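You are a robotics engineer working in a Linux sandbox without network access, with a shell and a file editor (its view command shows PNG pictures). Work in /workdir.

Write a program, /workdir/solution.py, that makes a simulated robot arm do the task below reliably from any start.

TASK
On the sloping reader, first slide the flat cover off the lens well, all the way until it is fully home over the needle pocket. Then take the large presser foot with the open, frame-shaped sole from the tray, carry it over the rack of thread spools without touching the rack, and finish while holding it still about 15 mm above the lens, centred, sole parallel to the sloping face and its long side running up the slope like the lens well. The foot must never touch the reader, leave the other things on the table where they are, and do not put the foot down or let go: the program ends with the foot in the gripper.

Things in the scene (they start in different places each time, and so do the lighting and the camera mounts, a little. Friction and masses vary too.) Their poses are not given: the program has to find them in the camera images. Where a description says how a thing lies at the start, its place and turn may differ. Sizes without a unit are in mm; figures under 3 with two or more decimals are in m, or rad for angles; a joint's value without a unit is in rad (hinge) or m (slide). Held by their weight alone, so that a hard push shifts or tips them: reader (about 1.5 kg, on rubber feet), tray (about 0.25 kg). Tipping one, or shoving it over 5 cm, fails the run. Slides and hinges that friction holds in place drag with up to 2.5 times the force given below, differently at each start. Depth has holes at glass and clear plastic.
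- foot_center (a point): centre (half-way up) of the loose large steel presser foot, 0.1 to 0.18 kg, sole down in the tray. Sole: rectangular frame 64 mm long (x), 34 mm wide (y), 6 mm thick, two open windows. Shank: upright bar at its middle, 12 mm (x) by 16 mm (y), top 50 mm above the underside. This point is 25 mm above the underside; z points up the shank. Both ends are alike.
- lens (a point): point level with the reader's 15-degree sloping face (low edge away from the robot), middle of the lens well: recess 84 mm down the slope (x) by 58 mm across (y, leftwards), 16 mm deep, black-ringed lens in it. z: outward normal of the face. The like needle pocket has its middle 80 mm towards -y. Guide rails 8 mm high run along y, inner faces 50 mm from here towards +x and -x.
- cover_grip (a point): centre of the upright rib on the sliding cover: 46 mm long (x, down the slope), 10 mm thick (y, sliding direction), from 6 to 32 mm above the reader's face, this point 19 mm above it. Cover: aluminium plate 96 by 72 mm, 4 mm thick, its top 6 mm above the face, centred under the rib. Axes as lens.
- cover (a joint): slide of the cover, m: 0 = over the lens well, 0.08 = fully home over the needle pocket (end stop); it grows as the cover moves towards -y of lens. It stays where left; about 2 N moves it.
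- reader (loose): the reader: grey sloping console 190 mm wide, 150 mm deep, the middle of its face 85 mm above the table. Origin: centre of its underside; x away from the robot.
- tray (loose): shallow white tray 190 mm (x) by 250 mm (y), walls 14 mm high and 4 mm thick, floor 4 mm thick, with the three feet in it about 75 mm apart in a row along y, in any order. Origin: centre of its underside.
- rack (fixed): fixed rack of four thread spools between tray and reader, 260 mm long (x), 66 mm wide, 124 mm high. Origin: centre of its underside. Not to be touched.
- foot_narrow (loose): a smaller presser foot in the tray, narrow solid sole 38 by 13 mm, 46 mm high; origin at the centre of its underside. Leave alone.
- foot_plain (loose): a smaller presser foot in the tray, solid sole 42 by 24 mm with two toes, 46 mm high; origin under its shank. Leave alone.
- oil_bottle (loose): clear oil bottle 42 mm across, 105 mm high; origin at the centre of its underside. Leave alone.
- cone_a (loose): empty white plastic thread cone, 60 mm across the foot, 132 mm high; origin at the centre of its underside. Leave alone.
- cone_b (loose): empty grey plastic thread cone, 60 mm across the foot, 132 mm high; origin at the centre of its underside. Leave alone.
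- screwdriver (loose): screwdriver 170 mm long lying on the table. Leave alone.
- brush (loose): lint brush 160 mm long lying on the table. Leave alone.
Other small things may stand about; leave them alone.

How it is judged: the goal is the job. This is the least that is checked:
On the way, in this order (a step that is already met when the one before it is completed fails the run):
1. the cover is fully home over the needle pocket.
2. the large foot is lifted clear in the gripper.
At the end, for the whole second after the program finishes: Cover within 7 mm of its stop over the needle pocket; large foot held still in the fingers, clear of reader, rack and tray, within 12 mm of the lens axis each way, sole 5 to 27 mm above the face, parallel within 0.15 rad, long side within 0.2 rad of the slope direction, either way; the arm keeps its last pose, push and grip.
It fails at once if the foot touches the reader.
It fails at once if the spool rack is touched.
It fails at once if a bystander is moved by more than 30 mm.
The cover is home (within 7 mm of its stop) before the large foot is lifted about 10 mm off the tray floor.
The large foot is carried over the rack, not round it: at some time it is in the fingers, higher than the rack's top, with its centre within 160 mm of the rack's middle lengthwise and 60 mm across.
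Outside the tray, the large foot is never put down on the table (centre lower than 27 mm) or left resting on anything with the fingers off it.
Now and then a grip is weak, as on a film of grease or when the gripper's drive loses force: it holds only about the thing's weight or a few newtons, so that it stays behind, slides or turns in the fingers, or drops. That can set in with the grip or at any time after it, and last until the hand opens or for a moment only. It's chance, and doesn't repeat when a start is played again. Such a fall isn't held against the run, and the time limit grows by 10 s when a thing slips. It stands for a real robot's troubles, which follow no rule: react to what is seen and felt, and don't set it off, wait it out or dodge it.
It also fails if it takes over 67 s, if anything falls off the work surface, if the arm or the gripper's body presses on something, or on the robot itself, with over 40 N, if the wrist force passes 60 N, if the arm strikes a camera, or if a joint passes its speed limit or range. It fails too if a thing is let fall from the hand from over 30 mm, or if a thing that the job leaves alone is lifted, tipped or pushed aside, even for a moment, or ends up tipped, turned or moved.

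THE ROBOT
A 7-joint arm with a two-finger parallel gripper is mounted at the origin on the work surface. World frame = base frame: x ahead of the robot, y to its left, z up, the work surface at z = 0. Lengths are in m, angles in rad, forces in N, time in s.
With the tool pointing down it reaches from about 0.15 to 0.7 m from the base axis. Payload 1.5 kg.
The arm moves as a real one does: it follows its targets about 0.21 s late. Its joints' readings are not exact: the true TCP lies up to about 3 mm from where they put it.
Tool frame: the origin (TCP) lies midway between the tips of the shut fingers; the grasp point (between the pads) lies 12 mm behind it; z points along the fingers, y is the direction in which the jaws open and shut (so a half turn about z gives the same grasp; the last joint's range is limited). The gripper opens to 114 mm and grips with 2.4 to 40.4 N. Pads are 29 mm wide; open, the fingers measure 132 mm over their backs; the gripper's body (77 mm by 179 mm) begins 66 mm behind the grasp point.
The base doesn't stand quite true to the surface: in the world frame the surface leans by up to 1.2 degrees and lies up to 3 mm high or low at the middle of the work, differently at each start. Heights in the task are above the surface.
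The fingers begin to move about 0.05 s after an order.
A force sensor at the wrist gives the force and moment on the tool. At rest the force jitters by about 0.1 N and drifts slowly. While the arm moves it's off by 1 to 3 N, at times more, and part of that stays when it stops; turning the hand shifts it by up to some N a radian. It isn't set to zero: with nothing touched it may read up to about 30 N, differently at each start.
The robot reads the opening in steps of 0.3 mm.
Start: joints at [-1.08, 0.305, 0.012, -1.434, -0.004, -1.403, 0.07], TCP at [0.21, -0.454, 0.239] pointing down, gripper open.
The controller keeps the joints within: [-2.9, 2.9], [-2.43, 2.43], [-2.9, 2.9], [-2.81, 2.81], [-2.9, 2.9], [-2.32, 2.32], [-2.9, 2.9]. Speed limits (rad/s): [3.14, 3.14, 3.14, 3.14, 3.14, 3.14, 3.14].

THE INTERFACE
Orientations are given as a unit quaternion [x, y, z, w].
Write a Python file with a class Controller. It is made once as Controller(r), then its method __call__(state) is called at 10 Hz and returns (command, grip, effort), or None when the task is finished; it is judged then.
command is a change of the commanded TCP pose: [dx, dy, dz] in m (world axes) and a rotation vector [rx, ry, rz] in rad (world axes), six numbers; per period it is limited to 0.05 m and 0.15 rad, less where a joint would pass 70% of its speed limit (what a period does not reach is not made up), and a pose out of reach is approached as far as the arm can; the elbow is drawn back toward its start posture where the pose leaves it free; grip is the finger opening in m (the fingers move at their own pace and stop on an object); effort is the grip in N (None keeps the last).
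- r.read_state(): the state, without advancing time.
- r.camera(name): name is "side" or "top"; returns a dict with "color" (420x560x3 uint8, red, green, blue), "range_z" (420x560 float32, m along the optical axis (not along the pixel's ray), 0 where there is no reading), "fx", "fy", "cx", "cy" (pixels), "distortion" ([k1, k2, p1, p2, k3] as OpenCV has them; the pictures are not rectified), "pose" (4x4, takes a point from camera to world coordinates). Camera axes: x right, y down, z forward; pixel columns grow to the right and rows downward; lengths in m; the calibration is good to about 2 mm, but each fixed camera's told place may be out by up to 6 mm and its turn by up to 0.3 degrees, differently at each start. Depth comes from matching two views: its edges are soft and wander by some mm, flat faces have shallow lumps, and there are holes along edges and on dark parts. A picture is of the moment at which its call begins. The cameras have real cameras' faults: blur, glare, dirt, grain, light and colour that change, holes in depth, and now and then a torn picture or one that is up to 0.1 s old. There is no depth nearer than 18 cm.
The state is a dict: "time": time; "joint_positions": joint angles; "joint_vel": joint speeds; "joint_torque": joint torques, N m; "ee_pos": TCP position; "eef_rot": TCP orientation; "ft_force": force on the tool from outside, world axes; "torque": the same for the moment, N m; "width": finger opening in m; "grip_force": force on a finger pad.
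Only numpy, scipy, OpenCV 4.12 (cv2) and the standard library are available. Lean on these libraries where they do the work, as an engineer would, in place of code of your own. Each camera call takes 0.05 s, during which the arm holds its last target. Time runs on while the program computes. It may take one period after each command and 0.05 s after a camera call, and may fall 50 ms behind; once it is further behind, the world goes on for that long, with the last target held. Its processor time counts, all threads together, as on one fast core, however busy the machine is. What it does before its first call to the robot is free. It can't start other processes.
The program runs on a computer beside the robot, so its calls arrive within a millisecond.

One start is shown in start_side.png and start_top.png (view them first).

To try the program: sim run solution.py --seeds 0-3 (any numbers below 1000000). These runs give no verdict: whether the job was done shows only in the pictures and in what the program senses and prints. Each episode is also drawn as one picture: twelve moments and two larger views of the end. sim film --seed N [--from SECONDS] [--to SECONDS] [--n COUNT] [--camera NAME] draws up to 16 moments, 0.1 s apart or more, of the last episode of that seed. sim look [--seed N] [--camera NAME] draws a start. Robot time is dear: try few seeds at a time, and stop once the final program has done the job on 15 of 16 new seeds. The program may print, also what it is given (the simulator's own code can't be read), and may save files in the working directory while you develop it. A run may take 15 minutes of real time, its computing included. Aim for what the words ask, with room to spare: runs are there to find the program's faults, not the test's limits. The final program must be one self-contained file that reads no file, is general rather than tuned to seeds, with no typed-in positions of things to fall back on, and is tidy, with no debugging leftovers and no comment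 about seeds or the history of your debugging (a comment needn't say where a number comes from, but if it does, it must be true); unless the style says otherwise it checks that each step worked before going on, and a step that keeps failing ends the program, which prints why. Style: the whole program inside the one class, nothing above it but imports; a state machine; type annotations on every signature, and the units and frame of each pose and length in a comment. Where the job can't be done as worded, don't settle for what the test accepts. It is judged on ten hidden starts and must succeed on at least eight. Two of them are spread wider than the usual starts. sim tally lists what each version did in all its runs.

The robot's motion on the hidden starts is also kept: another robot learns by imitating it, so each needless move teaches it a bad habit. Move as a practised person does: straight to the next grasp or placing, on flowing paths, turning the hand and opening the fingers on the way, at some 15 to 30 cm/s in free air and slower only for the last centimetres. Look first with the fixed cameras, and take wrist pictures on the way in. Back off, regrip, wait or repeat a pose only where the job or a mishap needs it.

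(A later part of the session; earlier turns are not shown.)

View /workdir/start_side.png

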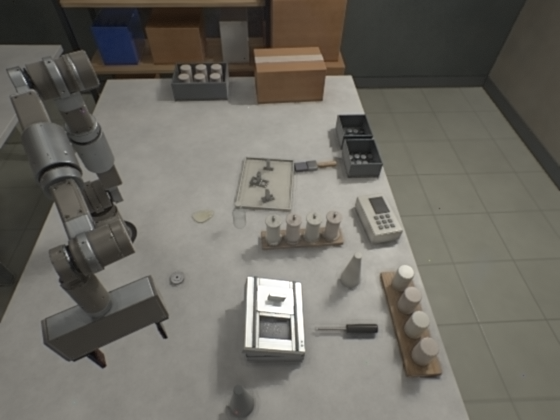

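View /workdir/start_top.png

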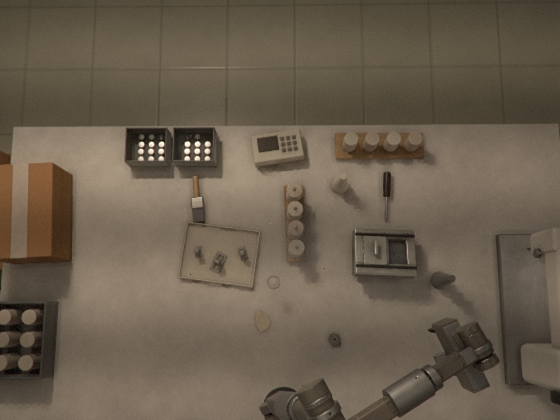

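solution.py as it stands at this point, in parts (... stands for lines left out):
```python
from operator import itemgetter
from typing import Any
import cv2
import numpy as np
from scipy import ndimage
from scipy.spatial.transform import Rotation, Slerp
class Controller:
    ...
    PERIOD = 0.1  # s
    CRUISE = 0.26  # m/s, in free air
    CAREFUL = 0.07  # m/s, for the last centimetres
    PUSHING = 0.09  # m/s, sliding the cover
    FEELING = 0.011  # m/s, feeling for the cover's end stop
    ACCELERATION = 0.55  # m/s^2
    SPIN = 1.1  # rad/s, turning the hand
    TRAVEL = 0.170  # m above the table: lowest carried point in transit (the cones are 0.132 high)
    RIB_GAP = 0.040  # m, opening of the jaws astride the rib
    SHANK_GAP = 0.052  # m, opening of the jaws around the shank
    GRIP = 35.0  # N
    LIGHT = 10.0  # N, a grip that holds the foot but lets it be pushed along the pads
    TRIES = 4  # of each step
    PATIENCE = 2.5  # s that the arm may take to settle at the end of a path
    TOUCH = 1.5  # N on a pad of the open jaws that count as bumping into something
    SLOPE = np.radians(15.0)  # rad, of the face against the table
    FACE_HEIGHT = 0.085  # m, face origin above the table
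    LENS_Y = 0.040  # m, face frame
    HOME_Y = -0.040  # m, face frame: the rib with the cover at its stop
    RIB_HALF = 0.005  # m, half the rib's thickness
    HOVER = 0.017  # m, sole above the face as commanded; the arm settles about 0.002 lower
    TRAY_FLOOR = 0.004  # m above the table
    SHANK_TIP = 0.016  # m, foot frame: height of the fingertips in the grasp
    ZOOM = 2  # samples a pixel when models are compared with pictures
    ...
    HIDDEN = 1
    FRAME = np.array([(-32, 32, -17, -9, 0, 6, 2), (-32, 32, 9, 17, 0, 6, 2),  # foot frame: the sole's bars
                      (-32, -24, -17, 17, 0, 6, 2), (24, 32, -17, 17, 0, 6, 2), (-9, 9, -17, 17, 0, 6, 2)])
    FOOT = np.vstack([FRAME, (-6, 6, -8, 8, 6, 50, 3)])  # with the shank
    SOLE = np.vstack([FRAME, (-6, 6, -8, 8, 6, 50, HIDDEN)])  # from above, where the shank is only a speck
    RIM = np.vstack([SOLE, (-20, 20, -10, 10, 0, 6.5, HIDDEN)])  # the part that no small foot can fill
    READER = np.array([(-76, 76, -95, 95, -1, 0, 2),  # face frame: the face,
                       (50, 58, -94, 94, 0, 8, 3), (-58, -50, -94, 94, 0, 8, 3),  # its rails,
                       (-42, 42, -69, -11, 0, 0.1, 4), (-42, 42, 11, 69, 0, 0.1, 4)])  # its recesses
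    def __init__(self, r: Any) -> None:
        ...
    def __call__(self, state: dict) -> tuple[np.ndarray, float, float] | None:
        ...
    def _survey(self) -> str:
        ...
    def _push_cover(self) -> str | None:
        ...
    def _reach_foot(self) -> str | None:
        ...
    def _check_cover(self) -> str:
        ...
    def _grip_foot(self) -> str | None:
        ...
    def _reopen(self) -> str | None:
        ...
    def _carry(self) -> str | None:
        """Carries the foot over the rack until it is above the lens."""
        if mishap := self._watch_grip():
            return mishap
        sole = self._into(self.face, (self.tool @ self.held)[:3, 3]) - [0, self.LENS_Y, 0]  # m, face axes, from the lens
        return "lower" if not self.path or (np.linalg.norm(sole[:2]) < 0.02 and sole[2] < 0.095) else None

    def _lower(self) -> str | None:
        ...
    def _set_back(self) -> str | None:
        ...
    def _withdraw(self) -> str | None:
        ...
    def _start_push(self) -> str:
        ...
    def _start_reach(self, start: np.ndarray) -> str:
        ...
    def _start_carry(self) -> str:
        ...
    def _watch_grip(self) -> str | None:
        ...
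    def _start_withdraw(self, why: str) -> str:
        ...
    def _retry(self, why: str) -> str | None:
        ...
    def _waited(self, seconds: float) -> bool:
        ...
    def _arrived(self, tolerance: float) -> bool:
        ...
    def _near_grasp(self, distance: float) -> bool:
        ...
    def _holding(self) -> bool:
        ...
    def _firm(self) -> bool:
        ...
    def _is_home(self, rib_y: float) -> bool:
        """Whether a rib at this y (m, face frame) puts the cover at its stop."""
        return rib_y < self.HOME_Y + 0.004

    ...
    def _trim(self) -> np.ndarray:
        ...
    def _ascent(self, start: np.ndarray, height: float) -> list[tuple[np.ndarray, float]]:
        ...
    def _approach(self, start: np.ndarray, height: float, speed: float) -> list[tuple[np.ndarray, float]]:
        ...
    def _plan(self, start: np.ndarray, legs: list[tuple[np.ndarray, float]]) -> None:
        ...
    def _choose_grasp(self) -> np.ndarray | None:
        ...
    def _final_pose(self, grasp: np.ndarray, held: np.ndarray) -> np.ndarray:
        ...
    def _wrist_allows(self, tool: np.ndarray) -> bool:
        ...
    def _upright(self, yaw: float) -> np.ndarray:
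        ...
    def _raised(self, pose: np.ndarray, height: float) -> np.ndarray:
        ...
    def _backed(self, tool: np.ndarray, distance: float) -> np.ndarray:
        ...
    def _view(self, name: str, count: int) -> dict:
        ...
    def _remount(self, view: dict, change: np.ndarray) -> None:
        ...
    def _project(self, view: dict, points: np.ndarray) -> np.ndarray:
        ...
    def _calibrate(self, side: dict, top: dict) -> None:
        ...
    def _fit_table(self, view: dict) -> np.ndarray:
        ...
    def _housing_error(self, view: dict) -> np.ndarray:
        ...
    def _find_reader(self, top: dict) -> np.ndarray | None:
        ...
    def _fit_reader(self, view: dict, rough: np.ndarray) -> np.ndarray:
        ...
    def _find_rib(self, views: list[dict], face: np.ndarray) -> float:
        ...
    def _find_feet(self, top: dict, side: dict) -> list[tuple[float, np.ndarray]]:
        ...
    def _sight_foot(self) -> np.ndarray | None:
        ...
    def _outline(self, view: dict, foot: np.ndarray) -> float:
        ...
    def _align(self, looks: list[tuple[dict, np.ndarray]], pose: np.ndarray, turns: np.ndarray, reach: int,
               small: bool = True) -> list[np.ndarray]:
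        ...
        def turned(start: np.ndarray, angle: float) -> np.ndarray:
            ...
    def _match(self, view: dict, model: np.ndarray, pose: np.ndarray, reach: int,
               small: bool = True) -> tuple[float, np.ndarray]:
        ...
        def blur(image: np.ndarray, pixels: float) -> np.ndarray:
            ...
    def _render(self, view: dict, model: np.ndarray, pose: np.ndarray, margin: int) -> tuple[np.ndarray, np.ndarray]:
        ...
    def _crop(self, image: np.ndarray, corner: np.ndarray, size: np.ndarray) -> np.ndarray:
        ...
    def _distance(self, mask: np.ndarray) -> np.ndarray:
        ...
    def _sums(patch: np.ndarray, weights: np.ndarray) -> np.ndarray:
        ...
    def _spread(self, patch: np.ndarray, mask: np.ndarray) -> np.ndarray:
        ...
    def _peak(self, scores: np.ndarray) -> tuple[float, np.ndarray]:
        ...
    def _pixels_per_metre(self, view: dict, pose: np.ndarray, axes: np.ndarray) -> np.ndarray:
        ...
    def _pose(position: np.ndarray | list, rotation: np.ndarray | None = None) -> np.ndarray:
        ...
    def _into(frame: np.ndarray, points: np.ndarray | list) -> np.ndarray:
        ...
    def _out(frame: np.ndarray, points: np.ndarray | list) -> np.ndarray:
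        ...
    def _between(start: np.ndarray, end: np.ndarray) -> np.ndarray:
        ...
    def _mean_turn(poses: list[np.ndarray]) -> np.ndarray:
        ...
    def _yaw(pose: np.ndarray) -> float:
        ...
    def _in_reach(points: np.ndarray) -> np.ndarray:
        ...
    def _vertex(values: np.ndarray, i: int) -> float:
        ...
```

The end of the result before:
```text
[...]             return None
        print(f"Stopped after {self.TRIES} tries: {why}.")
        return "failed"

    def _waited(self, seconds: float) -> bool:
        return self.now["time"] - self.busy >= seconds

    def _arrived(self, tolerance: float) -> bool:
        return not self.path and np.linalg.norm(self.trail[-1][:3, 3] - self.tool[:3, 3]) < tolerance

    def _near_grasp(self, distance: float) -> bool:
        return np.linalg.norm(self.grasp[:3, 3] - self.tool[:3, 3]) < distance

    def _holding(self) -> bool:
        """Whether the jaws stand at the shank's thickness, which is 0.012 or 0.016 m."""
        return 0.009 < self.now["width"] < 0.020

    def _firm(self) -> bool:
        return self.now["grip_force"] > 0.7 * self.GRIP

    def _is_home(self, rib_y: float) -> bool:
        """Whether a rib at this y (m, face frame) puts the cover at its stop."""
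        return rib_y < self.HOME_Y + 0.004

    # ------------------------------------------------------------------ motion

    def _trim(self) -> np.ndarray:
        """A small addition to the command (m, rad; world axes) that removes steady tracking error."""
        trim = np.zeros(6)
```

```bash
cd /workdir && python3 - <<'E'
s=open('solution.py').read()
def rep(a,b,n=1):
    global s
    assert s.count(a)==n,(a,s.count(a))
    s=s.replace(a,b)
rep('''        sole = self._into(self.face, (self.tool @ self.held)[:3, 3]) - [0, self.LENS_Y, 0]  # m, face axes, from the lens
        return "lower" if not self.path or (np.linalg.norm(sole[:2]) < 0.02 and sole[2] < 0.095) else None
''','''        x, y, z = self._into(self.face, (self.tool @ self.held)[:3, 3])  # m, face frame: the sole
        return "lower" if not self.path or (np.hypot(x, y - self.LENS_Y) < 0.02 and z < 0.095) else None
''')
rep("rib_y < self.HOME_Y + 0.004","rib_y < self.HOME_Y + 0.005")
open('solution.py','w').write(s)
E
sed -n 343,640p solution.py; python3 dev/all.py 2>&1 | tail -2
```

```text
    def _trim(self) -> np.ndarray:
        """A small addition to the command (m, rad; world axes) that removes steady tracking error."""
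        trim = np.zeros(6)
        points = np.array([pose[:3, 3] for pose in self.trail])
        chord = points[-1] - points[0]
        across = np.eye(3) - np.outer(chord, chord) / (chord @ chord + 1e-12)
        straight = np.abs((points - points[0]) @ across).max() < 0.001
        free = self.state in ("reach_foot", "carry", "lower", "set_back")
        free = free or (self.state == "push_cover" and not self.stroke)
        if straight and free:
            error = self._between(self.tool, self.trail[-3])
            trim[:3] = 0.1 * np.clip(across @ error[:3], -0.006, 0.006)
            if np.linalg.norm(self._between(self.trail[0], self.trail[-1])[3:]) < 0.005:
                trim[3:] = 0.1 * np.clip(error[3:], -0.03, 0.03)
        return trim

    def _ascent(self, start: np.ndarray, height: float) -> list[tuple[np.ndarray, float]]:
        """The leg straight up from a tool pose to a height above the table, if it is lower than that."""
        low = self._into(self.table, start[:3, 3])[2] < height - 0.005
        return [(self._raised(start, height), self.CRUISE)] if low else []

    def _approach(self, start: np.ndarray, height: float, speed: float) -> list[tuple[np.ndarray, float]]:
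        """Legs from a tool pose to the grasp: across at a height above the table, then down, at last slowly."""
        x, y, z = self._into(self.grasp, start[:3, 3])  # m, tool frame at the grasp
        across = self._ascent(start, height) + [(self._raised(self.grasp, height), self.CRUISE)]
        down = [(self._backed(self.grasp, 0.045), self.CRUISE), (self.grasp, speed)]
        if np.hypot(x, y) > 0.01:
            return across + down
        return down if -z > 0.05 else down[1:]

    def _plan(self, start: np.ndarray, legs: list[tuple[np.ndarray, float]]) -> None:
        """Sets the path through (tool pose, top speed) legs, with rounded corners and ramped speed."""
        poses = [start] + [pose for pose, _ in legs]
        corners = np.array([pose[:3, 3] for pose in poses])  # m, world frame
        lengths = np.maximum(np.linalg.norm(np.diff(corners, axis=0), axis=1), 1e-6)
        headings = np.diff(corners, axis=0) / lengths[:, None]
        knots = np.r_[0, np.cumsum(lengths)]
        along = np.linspace(0, knots[-1], 1000)  # m from the start, along the legs
        points = np.column_stack([np.interp(along, knots, axis) for axis in corners.T])
        for i in range(1, len(legs)):
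            radius = min(0.08, 0.65 * lengths[i - 1], 0.65 * lengths[i])  # m of each leg that is rounded
            bulge = np.maximum(radius - abs(along - knots[i]), 0) ** 2 / (4 * radius)
            points += np.outer(bulge, headings[i] - headings[i - 1])
        slerp = Slerp(knots, Rotation.from_matrix([pose[:3, :3] for pose in poses]))
        turns = slerp(along)

        steps = np.linalg.norm(np.diff(points, axis=0), axis=1) + 1e-9
        angles = (turns[1:] * turns[:-1].inv()).magnitude() + 1e-12
        limit = np.array([speed for _, speed in legs])[np.searchsorted(knots, along[1:-1]) - 1]
        square = np.r_[0, np.minimum(limit, self.SPIN * (steps / angles)[1:]), 0] ** 2  # speed squared, (m/s)^2
        ramp = 2 * self.ACCELERATION * np.r_[0, np.cumsum(steps)]
        square = np.minimum(np.minimum.accumulate(square - ramp) + ramp,
                            np.minimum.accumulate((square + ramp)[::-1])[::-1] - ramp)
        speed = np.sqrt(np.maximum(square, 1e-12))
        times = np.r_[0, np.cumsum(2 * steps / (speed[1:] + speed[:-1]))]
        ticks = np.linspace(0, times[-1], int(np.ceil(times[-1] / self.PERIOD)) + 1)[1:]
        places = np.column_stack([np.interp(ticks, times, axis) for axis in points.T])
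        self.path = [self._pose(*pair) for pair in zip(places, slerp(np.interp(ticks, times, along)).as_matrix())]

    def _choose_grasp(self) -> np.ndarray | None:
        """The grasp of the shank that needs least turning, within the last joint's range and clear of tall things.

        Jaws along the sole are much preferred: they leave the sole in the side camera's view, and
        gravity cannot swing the foot between the pads when the hand tilts to the slope.
        """
        options = []
        for quarter in range(4):
            yaw = self._yaw(self.foot) + quarter * np.pi / 2
            grasp = self._pose(self._out(self.foot, [0, 0, self.SHANK_TIP]), self._upright(yaw))
            tools = (self.trail[-1], grasp, self._final_pose(grasp, np.linalg.inv(grasp) @ self.foot))
            yaws = np.array([self._yaw(tool) for tool in tools])
            x, y, _ = self._into(grasp, self.tall).T
            blocked = ((abs(x) < 0.045) & (abs(y) < 0.10)).sum() > 3  # m, tool frame: the housing's outline
            if not blocked and self._wrist_allows(grasp) and abs(np.diff(yaws)).max() < 3.0:
                # The bracket on the tool's -x side is better turned away from the side camera.
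                cost = abs(np.diff(yaws)).sum() + (0.0 if quarter % 2 else 10.0) + (0.9 if yaws[2] > 0 else 0.0)
                options.append((cost, grasp))
        return min(options, key=itemgetter(0))[1] if options else None

    def _final_pose(self, grasp: np.ndarray, held: np.ndarray) -> np.ndarray:
        """Tool pose with the foot over the lens, whichever end up the slope turns the hand less."""
        lens = self.face @ self._pose([0, self.LENS_Y, self.HOVER])
        poses = [lens @ np.diag([sign, sign, 1, 1]) @ np.linalg.inv(held) for sign in (1, -1)]
        options = [(abs(self._yaw(pose) - self._yaw(grasp)), pose) for pose in poses if self._wrist_allows(pose)]
        return min(options, key=itemgetter(0))[1]

    def _wrist_allows(self, tool: np.ndarray) -> bool:
        """Whether the last joint, about the TCP's bearing less the tool's yaw, keeps well within its range."""
        return abs(np.arctan2(tool[1, 3], tool[0, 3]) - self._yaw(tool)) < 2.6

    def _upright(self, yaw: float) -> np.ndarray:
        """Tool orientation square to the table, with the tool's x at this yaw."""
        return self.table[:3, :3] @ Rotation.from_euler("ZX", [yaw, np.pi]).as_matrix()

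    def _raised(self, pose: np.ndarray, height: float) -> np.ndarray:
        """The pose moved along the table's normal to a height above the table."""
        rise = height - self._into(self.table, pose[:3, 3])[2]
        return self._pose(pose[:3, 3] + rise * self.table[:3, 2], pose[:3, :3])

    def _backed(self, tool: np.ndarray, distance: float) -> np.ndarray:
        """The tool pose drawn back along the fingers."""
        return tool @ self._pose([0, 0, -distance])

    # ------------------------------------------------------------------ cameras

    def _view(self, name: str, count: int) -> dict:
        """Several pictures merged: log brightness, and a world point (or NaN) for each pixel."""
        shots = [self.r.camera(name) for _ in range(count)]
        first = shots[0]
        matrix = np.array([[first["fx"], 0, first["cx"]], [0, first["fy"], first["cy"]], [0, 0, 1]])
        distortion = np.asarray(first["distortion"], float)
        if name not in self.rays:
            rows, columns = first["range_z"].shape
            pixels = np.dstack(np.meshgrid(np.arange(columns), np.arange(rows))).astype(np.float32)
            flat = cv2.undistortPoints(pixels.reshape(-1, 1, 2), matrix, distortion)
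            self.rays[name] = np.dstack([flat.reshape(rows, columns, 2), np.ones((rows, columns), np.float32)])
        grey = np.mean([cv2.cvtColor(shot["color"], cv2.COLOR_RGB2GRAY) for shot in shots], axis=0, dtype=np.float32)
        depths = np.array([shot["range_z"] for shot in shots])
        seen = (depths > 0).sum(axis=0, dtype=np.float32)
        depth = np.where(seen > 0, depths.sum(axis=0) / np.maximum(seen, 1), np.nan)
        pose = self.mount[name] @ first["pose"]
        return {"name": name, "matrix": matrix, "distortion": distortion, "pose": pose, "shade": np.log(grey + 8),
                "depth": depth, "points": self._out(pose, self.rays[name] * depth[..., None])}

    def _remount(self, view: dict, change: np.ndarray) -> None:
        """Corrects a camera's pose, for this view and later ones, by a motion in the world frame."""
        self.mount[view["name"]] = change @ self.mount[view["name"]]
        view["pose"] = change @ view["pose"]
        view["points"] = self._out(change, view["points"])

    def _project(self, view: dict, points: np.ndarray) -> np.ndarray:
        """Pixels (column, row) of world points."""
        local = self._into(view["pose"], points).reshape(-1, 3)
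        return cv2.projectPoints(local, np.zeros(3), np.zeros(3), view["matrix"], view["distortion"])[0].reshape(-1, 2)

    def _calibrate(self, side: dict, top: dict) -> None:
        """Brings both cameras to one table plane, and that into line with the arm's own readings."""
        tables = [self._fit_table(view) for view in (side, top)]
        self.table = self._pose(tables[0][:3, 3] - self._housing_error(side), self._mean_turn(tables))
        for view, table in zip((side, top), tables):
            self._remount(view, self.table @ np.linalg.inv(table))

    def _fit_table(self, view: dict) -> np.ndarray:
        """The table frame as this camera sees it."""
        points = view["points"][::2, ::2].reshape(-1, 3)
        points = points[self._in_reach(points) & (abs(points[:, 2]) < 0.035)]
        middle = np.array([0.45, 0.0])  # m, world x and y: middle of the arm's reach
        design = np.c_[points[:, :2] - middle, np.ones(len(points))]
        keep = np.ones(len(points), bool)
        for band in (0.012, 0.008, 0.006, 0.006):  # m from the plane
            plane = np.linalg.lstsq(design[keep], points[keep, 2], rcond=None)[0]
            keep = abs(design @ plane - points[:, 2]) < band
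        return self._pose([*middle, plane[2]], Rotation.from_rotvec([plane[1], -plane[0], 0]).as_matrix())

    def _housing_error(self, view: dict) -> np.ndarray:
        """How far (m, world axes) the camera sees the gripper's housing from where the arm puts it."""
        half, back = 0.020, -0.1835  # m, tool frame: the housing's broad faces (x) and its back (z)
        x, y, z = self._into(self.tool, view["points"].reshape(-1, 3)).T
        facing = np.sign(self._into(self.tool, view["pose"][:3, 3])[0])
        flank = (abs(x - facing * half) < 0.015) & (abs(y) < 0.11) & (abs(z - back - 0.04) < 0.025)
        lid = (abs(x) < 0.011) & (abs(abs(y) - 0.055) < 0.02) & (abs(z - back) < 0.015)
        if min(flank.sum(), lid.sum()) < 50:
            return np.zeros(3)
        front = np.median(x[flank])
        ends = np.percentile(y[flank & (abs(x - front) < 0.004)], [1, 99])
        return self.tool[:3, :3] @ [front - facing * half, ends.mean(), np.median(z[lid]) - back]

    # ------------------------------------------------------------------ finding things

    def _find_reader(self, top: dict) -> np.ndarray | None:
        """Rough face pose: the largest patch in reach at the height of the face."""
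        points = self._into(self.table, top["points"])  # m, table frame
        mask = (abs(points[..., 2] - self.FACE_HEIGHT - 0.01) < 0.04) & self._in_reach(top["points"])
        labels, count = ndimage.label(ndimage.binary_opening(mask, iterations=2))
        if count == 0:
            return None
        patch = points[labels == 1 + np.argmax(np.bincount(labels.ravel())[1:])]
        centre, size, angle = cv2.minAreaRect(patch[:, :2].astype(np.float32))
        if abs(min(size) - 0.15) > 0.03 or abs(max(size) - 0.19) > 0.04:  # m: the reader's depth and width
            return None
        yaw = np.radians((angle + (90 if size[0] < size[1] else 0)) % 180 - 90)
        turn = Rotation.from_euler("ZY", [yaw, self.SLOPE]).as_matrix()
        return self.table @ self._pose([*centre, self.FACE_HEIGHT], turn)

    def _fit_reader(self, view: dict, rough: np.ndarray) -> np.ndarray:
        """Face pose from the rails and the open recess; the cover and what is near it are left out."""
        rib = round(1000 * np.nan_to_num(self._find_rib([view], rough)))  # mm, face frame
        model = np.vstack([self.READER, (-44, 44, rib - 46, rib + 46, 0, 6, self.HIDDEN)])
        return self._align([(view, model)], rough, np.radians([-3, -1.5, 0, 1.5, 3]), 8, small=False)[0]

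    def _find_rib(self, views: list[dict], face: np.ndarray) -> float:
        """The rib's y (m, face frame), or NaN."""
        x, y, z = self._into(face, np.vstack([view["points"].reshape(-1, 3) for view in views])).T
        rib = (abs(x) < 0.03) & (abs(y) < 0.07) & (z > 0.016) & (z < 0.045)
        return float(np.average(y[rib], weights=z[rib] - 0.016)) if rib.sum() > 10 else np.nan

    def _find_feet(self, top: dict, side: dict) -> list[tuple[float, np.ndarray]]:
        """Things with an upright shank as (evidence of the frame-shaped sole, foot pose), likeliest first."""
        z = self._into(self.table, top["points"])[..., 2].astype(np.float32)  # m above the table
        weight = cv2.GaussianBlur(np.isfinite(z).astype(np.float32), (0, 0), 1.3)
        height = cv2.GaussianBlur(np.nan_to_num(z), (0, 0), 1.3) / np.maximum(weight, 1e-3)
        window = np.ones((13, 13), np.uint8)
        ground = cv2.morphologyEx(height, cv2.MORPH_OPEN, window)
        peaks = (height == cv2.dilate(height, window)) & (height - ground > 0.013)
        peaks &= (height < 0.06) & (abs(ground) < 0.02)
        tall = self._into(self.table, side["points"].reshape(-1, 3))  # m, table frame
        tall = tall[tall[:, 2] > 0.031]
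        camera = np.linalg.inv(self.table) @ top["pose"]  # camera frame to table frame
        found = []
        for ray in self.rays["top"][peaks] @ camera[:3, :3].T:
            spot = (camera[:3, 3] + ray * (0.035 - camera[2, 3]) / ray[2])[:2]  # m, table frame
            guess = self.table @ self._pose([*spot, self.TRAY_FLOOR])
            if not self._in_reach(guess[:3, 3]) or (np.linalg.norm(tall[:, :2] - spot, axis=1) < 0.025).sum() < 3:
                continue
            turns = np.radians(np.arange(-100, 101, 10))
            fits = self._align([(top, self.SOLE), (side, self.FOOT)], guess, turns, 4)
            evidence = [self._match(view, self.RIM, fit, 1)[0] * self._outline(view, fit)
                        for view, fit in zip((top, side), fits)]
            # Shadows can draw the fit from above aside; the side camera is at its best across its view (x).
            pose = self._pose(fits[0][:3, 3] + [0.75, 0.5, 0.5] * (fits[1] - fits[0])[:3, 3], fits[0][:3, :3])
            if all(np.linalg.norm(pose[:3, 3] - other) > 0.015 for other in self.others):
                found.append((float(np.sqrt(np.prod(evidence))), pose))
        return sorted(found, key=itemgetter(0), reverse=True)

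    def _sight_foot(self) -> np.ndarray | None:
        """Where the side camera sees the held foot, from where it should be (m, face axes), if it can tell.

        The near half of the sole is sought where it differs from the picture of the bare reader.
        One picture can mislead, so the scores of the latest ones are pooled.
        """
        if abs(self.held[1, 0]) < 0.5:  # with the jaws across the sole, the housing hides it
            return None
        view, foot = self._view("side", 1), self.tool @ self.held
        faces, corner = self._render(view, self.FOOT, foot, 4)
        spine = [[-0.032, 0, 0.006], [0.032, 0, 0.006]]  # m, foot frame: the sole's middle line
        ends = (self._project(view, self._out(foot, spine)) - corner) * self.ZOOM
        rows, columns = np.indices(faces.shape)
        near = rows > np.polyval(np.polyfit(ends[:, 0], ends[:, 1], 1), columns)
        gap = self._distance(faces > 0)
        ground = near & (gap > 0.5) & (gap < 3.5)
        sole = [mask for mask in (near & (faces == 6 + axis) for axis in range(3)) if mask.sum() > 20]
        bars = np.any(sole, axis=0)
        whole = ground | bars

        before, after = np.array([6, 4]), np.array([4, 11])  # pixels searched left and up, right and down
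        size = np.array(faces.shape[::-1]) + (before + after) * self.ZOOM
        shade = self._crop(view["shade"], corner - before, size)
        change = shade - self._crop(self.uncovered["shade"], corner - before, size)
        absent = self._spread(change, whole)
        present = self._spread(change, ground) + sum(self._spread(shade - shade.mean(), mask) for mask in sole)
        likeness = np.maximum(absent - present, 0) / (absent + whole.sum() * 0.05 ** 2)

        # The hand's shadow can look like the sole, but it does not change the depth.
        known = np.isfinite(view["depth"]) | np.isfinite(self.uncovered["depth"])
        solid = known & ~(abs(view["depth"] - self.uncovered["depth"]) < 0.008)
        filled, judged = (self._sums(self._crop(mask.astype(np.float32), corner - before, size), bars)
                          for mask in (solid, known))
        self.sightings.append(likeness * np.clip((filled / (judged + 1) - 0.2) / 0.4, 0, 1))
        pooled = np.average(self.sightings, axis=0, weights=0.82 ** np.arange(len(self.sightings))[::-1])

        # The fingers above the sole score a little too, so lower peaks count for more; and the foot
        # can only be off sideways by as much as the arm's own error.
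        axes = self.face[:3, :3]
        pixels = self._pixels_per_metre(view, foot, axes)
        down, right = np.indices(pooled.shape) / self.ZOOM - before[::-1, None, None]
        sideways = right - np.maximum(down, 0) * pixels[0, 2] / pixels[1, 2]
        score, shift = self._peak(pooled * (1 + 0.06 * down) * np.exp(-(sideways / 6) ** 2))
        if len(self.sightings) < 2 or score < 0.2:
            return None

        # The camera cannot tell nearer (y) from lower (z). A small offset is put down to where the
        # shank sits on the pads; the rest, if downward in the picture, to the foot having slid.
        # In y the sighting is hardly surer than the grasp, so it is only partly believed.
        x, seen = np.linalg.solve(pixels[:, :2], shift - before)  # m, face axes, supposing no slide
        y, z = np.interp(seen, [-0.014, -0.005, 0.010], [-0.001, -0.005, 0.010]), 0.0
        if seen < -0.005:
            x, z = np.linalg.solve(pixels[:, ::2], shift - before - y * pixels[:, 1])
        return np.array([np.clip(x, -0.005, 0.005), 0.6 * y, z])

    def _outline(self, view: dict, foot: np.ndarray) -> float:
        """Geometric mean of the picture's contrast across six stretches of the sole's outline."""
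        stretches = [((x, -13), (x, 13)) for x in (-32, 32)]  # mm, foot frame
        stretches += [((10 * sign, y), (30 * sign, y)) for sign in (-1, 1) for y in (-17, 17)]
        contrast = []
        for ends in stretches:
            a, b = self._project(view, self._out(foot, np.c_[ends, [4, 4]] / 1000))
            normal = np.array([a[1] - b[1], b[0] - a[0]]) / np.linalg.norm(b - a)
            grid = np.linspace(a, b, 6) + np.arange(-2, 2.1, 0.5)[:, None, None] * normal
            profile = cv2.remap(view["shade"], grid.astype(np.float32), None, cv2.INTER_LINEAR).mean(axis=1)
            contrast.append(abs(profile[2:] - profile[:-2]).max() + 1e-4)
        return float(np.exp(np.log(contrast).mean()))

    def _align(self, looks: list[tuple[dict, np.ndarray]], pose: np.ndarray, turns: np.ndarray, reach: int,
               small: bool = True) -> list[np.ndarray]:
        """Poses from _match, one for each (view, model), at the turn about the table's normal that suits all best."""
        def turned(start: np.ndarray, angle: float) -> np.ndarray:
            return self._pose(start[:3, 3], Rotation.from_rotvec(angle * self.table[:3, 2]).as_matrix() @ start[:3, :3])

38 yaw    4 side-top,guess-top,sidedepth-top [ 2.8 -6.6  5.8 -0.1  6.5 -2.0] R2 0.58 0.75 22
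[ 0.0 -2.5  1.3  2.3  0.2  5.3] [ 3.4  3.8  3.5  3.4  3.7  3.6]
```

```bash
cd /workdir && sed -i 's/np.linalg.norm(pose\[:3, 3\] - other) > 0.015 for other/np.linalg.norm(pose[:3, 3] - other) > 0.02 for other/' solution.py && grep -c "other) > 0.02" solution.py && sim run solution.py --seeds 100-107 | tee dev/final1.log; sim tally | tail -2
```

```text
1
seed 100: ran (14.47 s, 0.53 s of it while the program computed)
  peaks (forces smoothed over 0.04 s; joint_speed as a share of its limit): {'wrist_N': 4.92, 'joint_speed': 0.38}
seed 101: ran (14.48 s, 0.53 s of it while the program computed)
  peaks (forces smoothed over 0.04 s; joint_speed as a share of its limit): {'wrist_N': 5.47, 'joint_speed': 0.38}
seed 102: ran (15.81 s, 0.56 s of it while the program computed)
  peaks (forces smoothed over 0.04 s; joint_speed as a share of its limit): {'wrist_N': 7.6, 'joint_speed': 0.31}
seed 103: ran (15.17 s, 0.53 s of it while the program computed)
  peaks (forces smoothed over 0.04 s; joint_speed as a share of its limit): {'wrist_N': 7.7, 'joint_speed': 0.39}
seed 104: ran (15.57 s, 0.62 s of it while the program computed)
  peaks (forces smoothed over 0.04 s; joint_speed as a share of its limit): {'wrist_N': 6.29, 'joint_speed': 0.25}
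seed 105: ran (14.96 s, 0.61 s of it while the program computed)
  peaks (forces smoothed over 0.04 s; joint_speed as a share of its limit): {'wrist_N': 6.14, 'joint_speed': 0.26}
seed 106: ran (15.17 s, 0.62 s of it while the program computed)
  peaks (forces smoothed over 0.04 s; joint_speed as a share of its limit): {'wrist_N': 7.25, 'joint_speed': 0.39}
seed 107: ran (15.29 s, 0.64 s of it while the program computed)
  peaks (forces smoothed over 0.04 s; joint_speed as a share of its limit): {'wrist_N': 7.15, 'joint_speed': 0.45}
seed 100 drawn, picture: /workdir/pics/film_69_100.png
seed 101 drawn, picture: /workdir/pics/film_69_101.png
seed 102 drawn, picture: /workdir/pics/film_69_102.png
seed 103 drawn, picture: /workdir/pics/film_69_103.png
seed 104 drawn, picture: /workdir/pics/film_69_104.png
seed 105 drawn, picture: /workdir/pics/film_69_105.png
seed 106 drawn, picture: /workdir/pics/film_69_106.png
seed 107 drawn, picture: /workdir/pics/film_69_107.png
8 run
version 16, dev/prog.py: 3 runs, on seeds 36-38; peak wrist force 20 N, highest fall 1 mm, largest shift of a thing to be left alone 0 mm
version 17, solution.py as it stands: 8 runs, on seeds 100-107; peak wrist force 8 N, highest fall 0 mm, largest shift of a thing to be left alone 0 mm
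```

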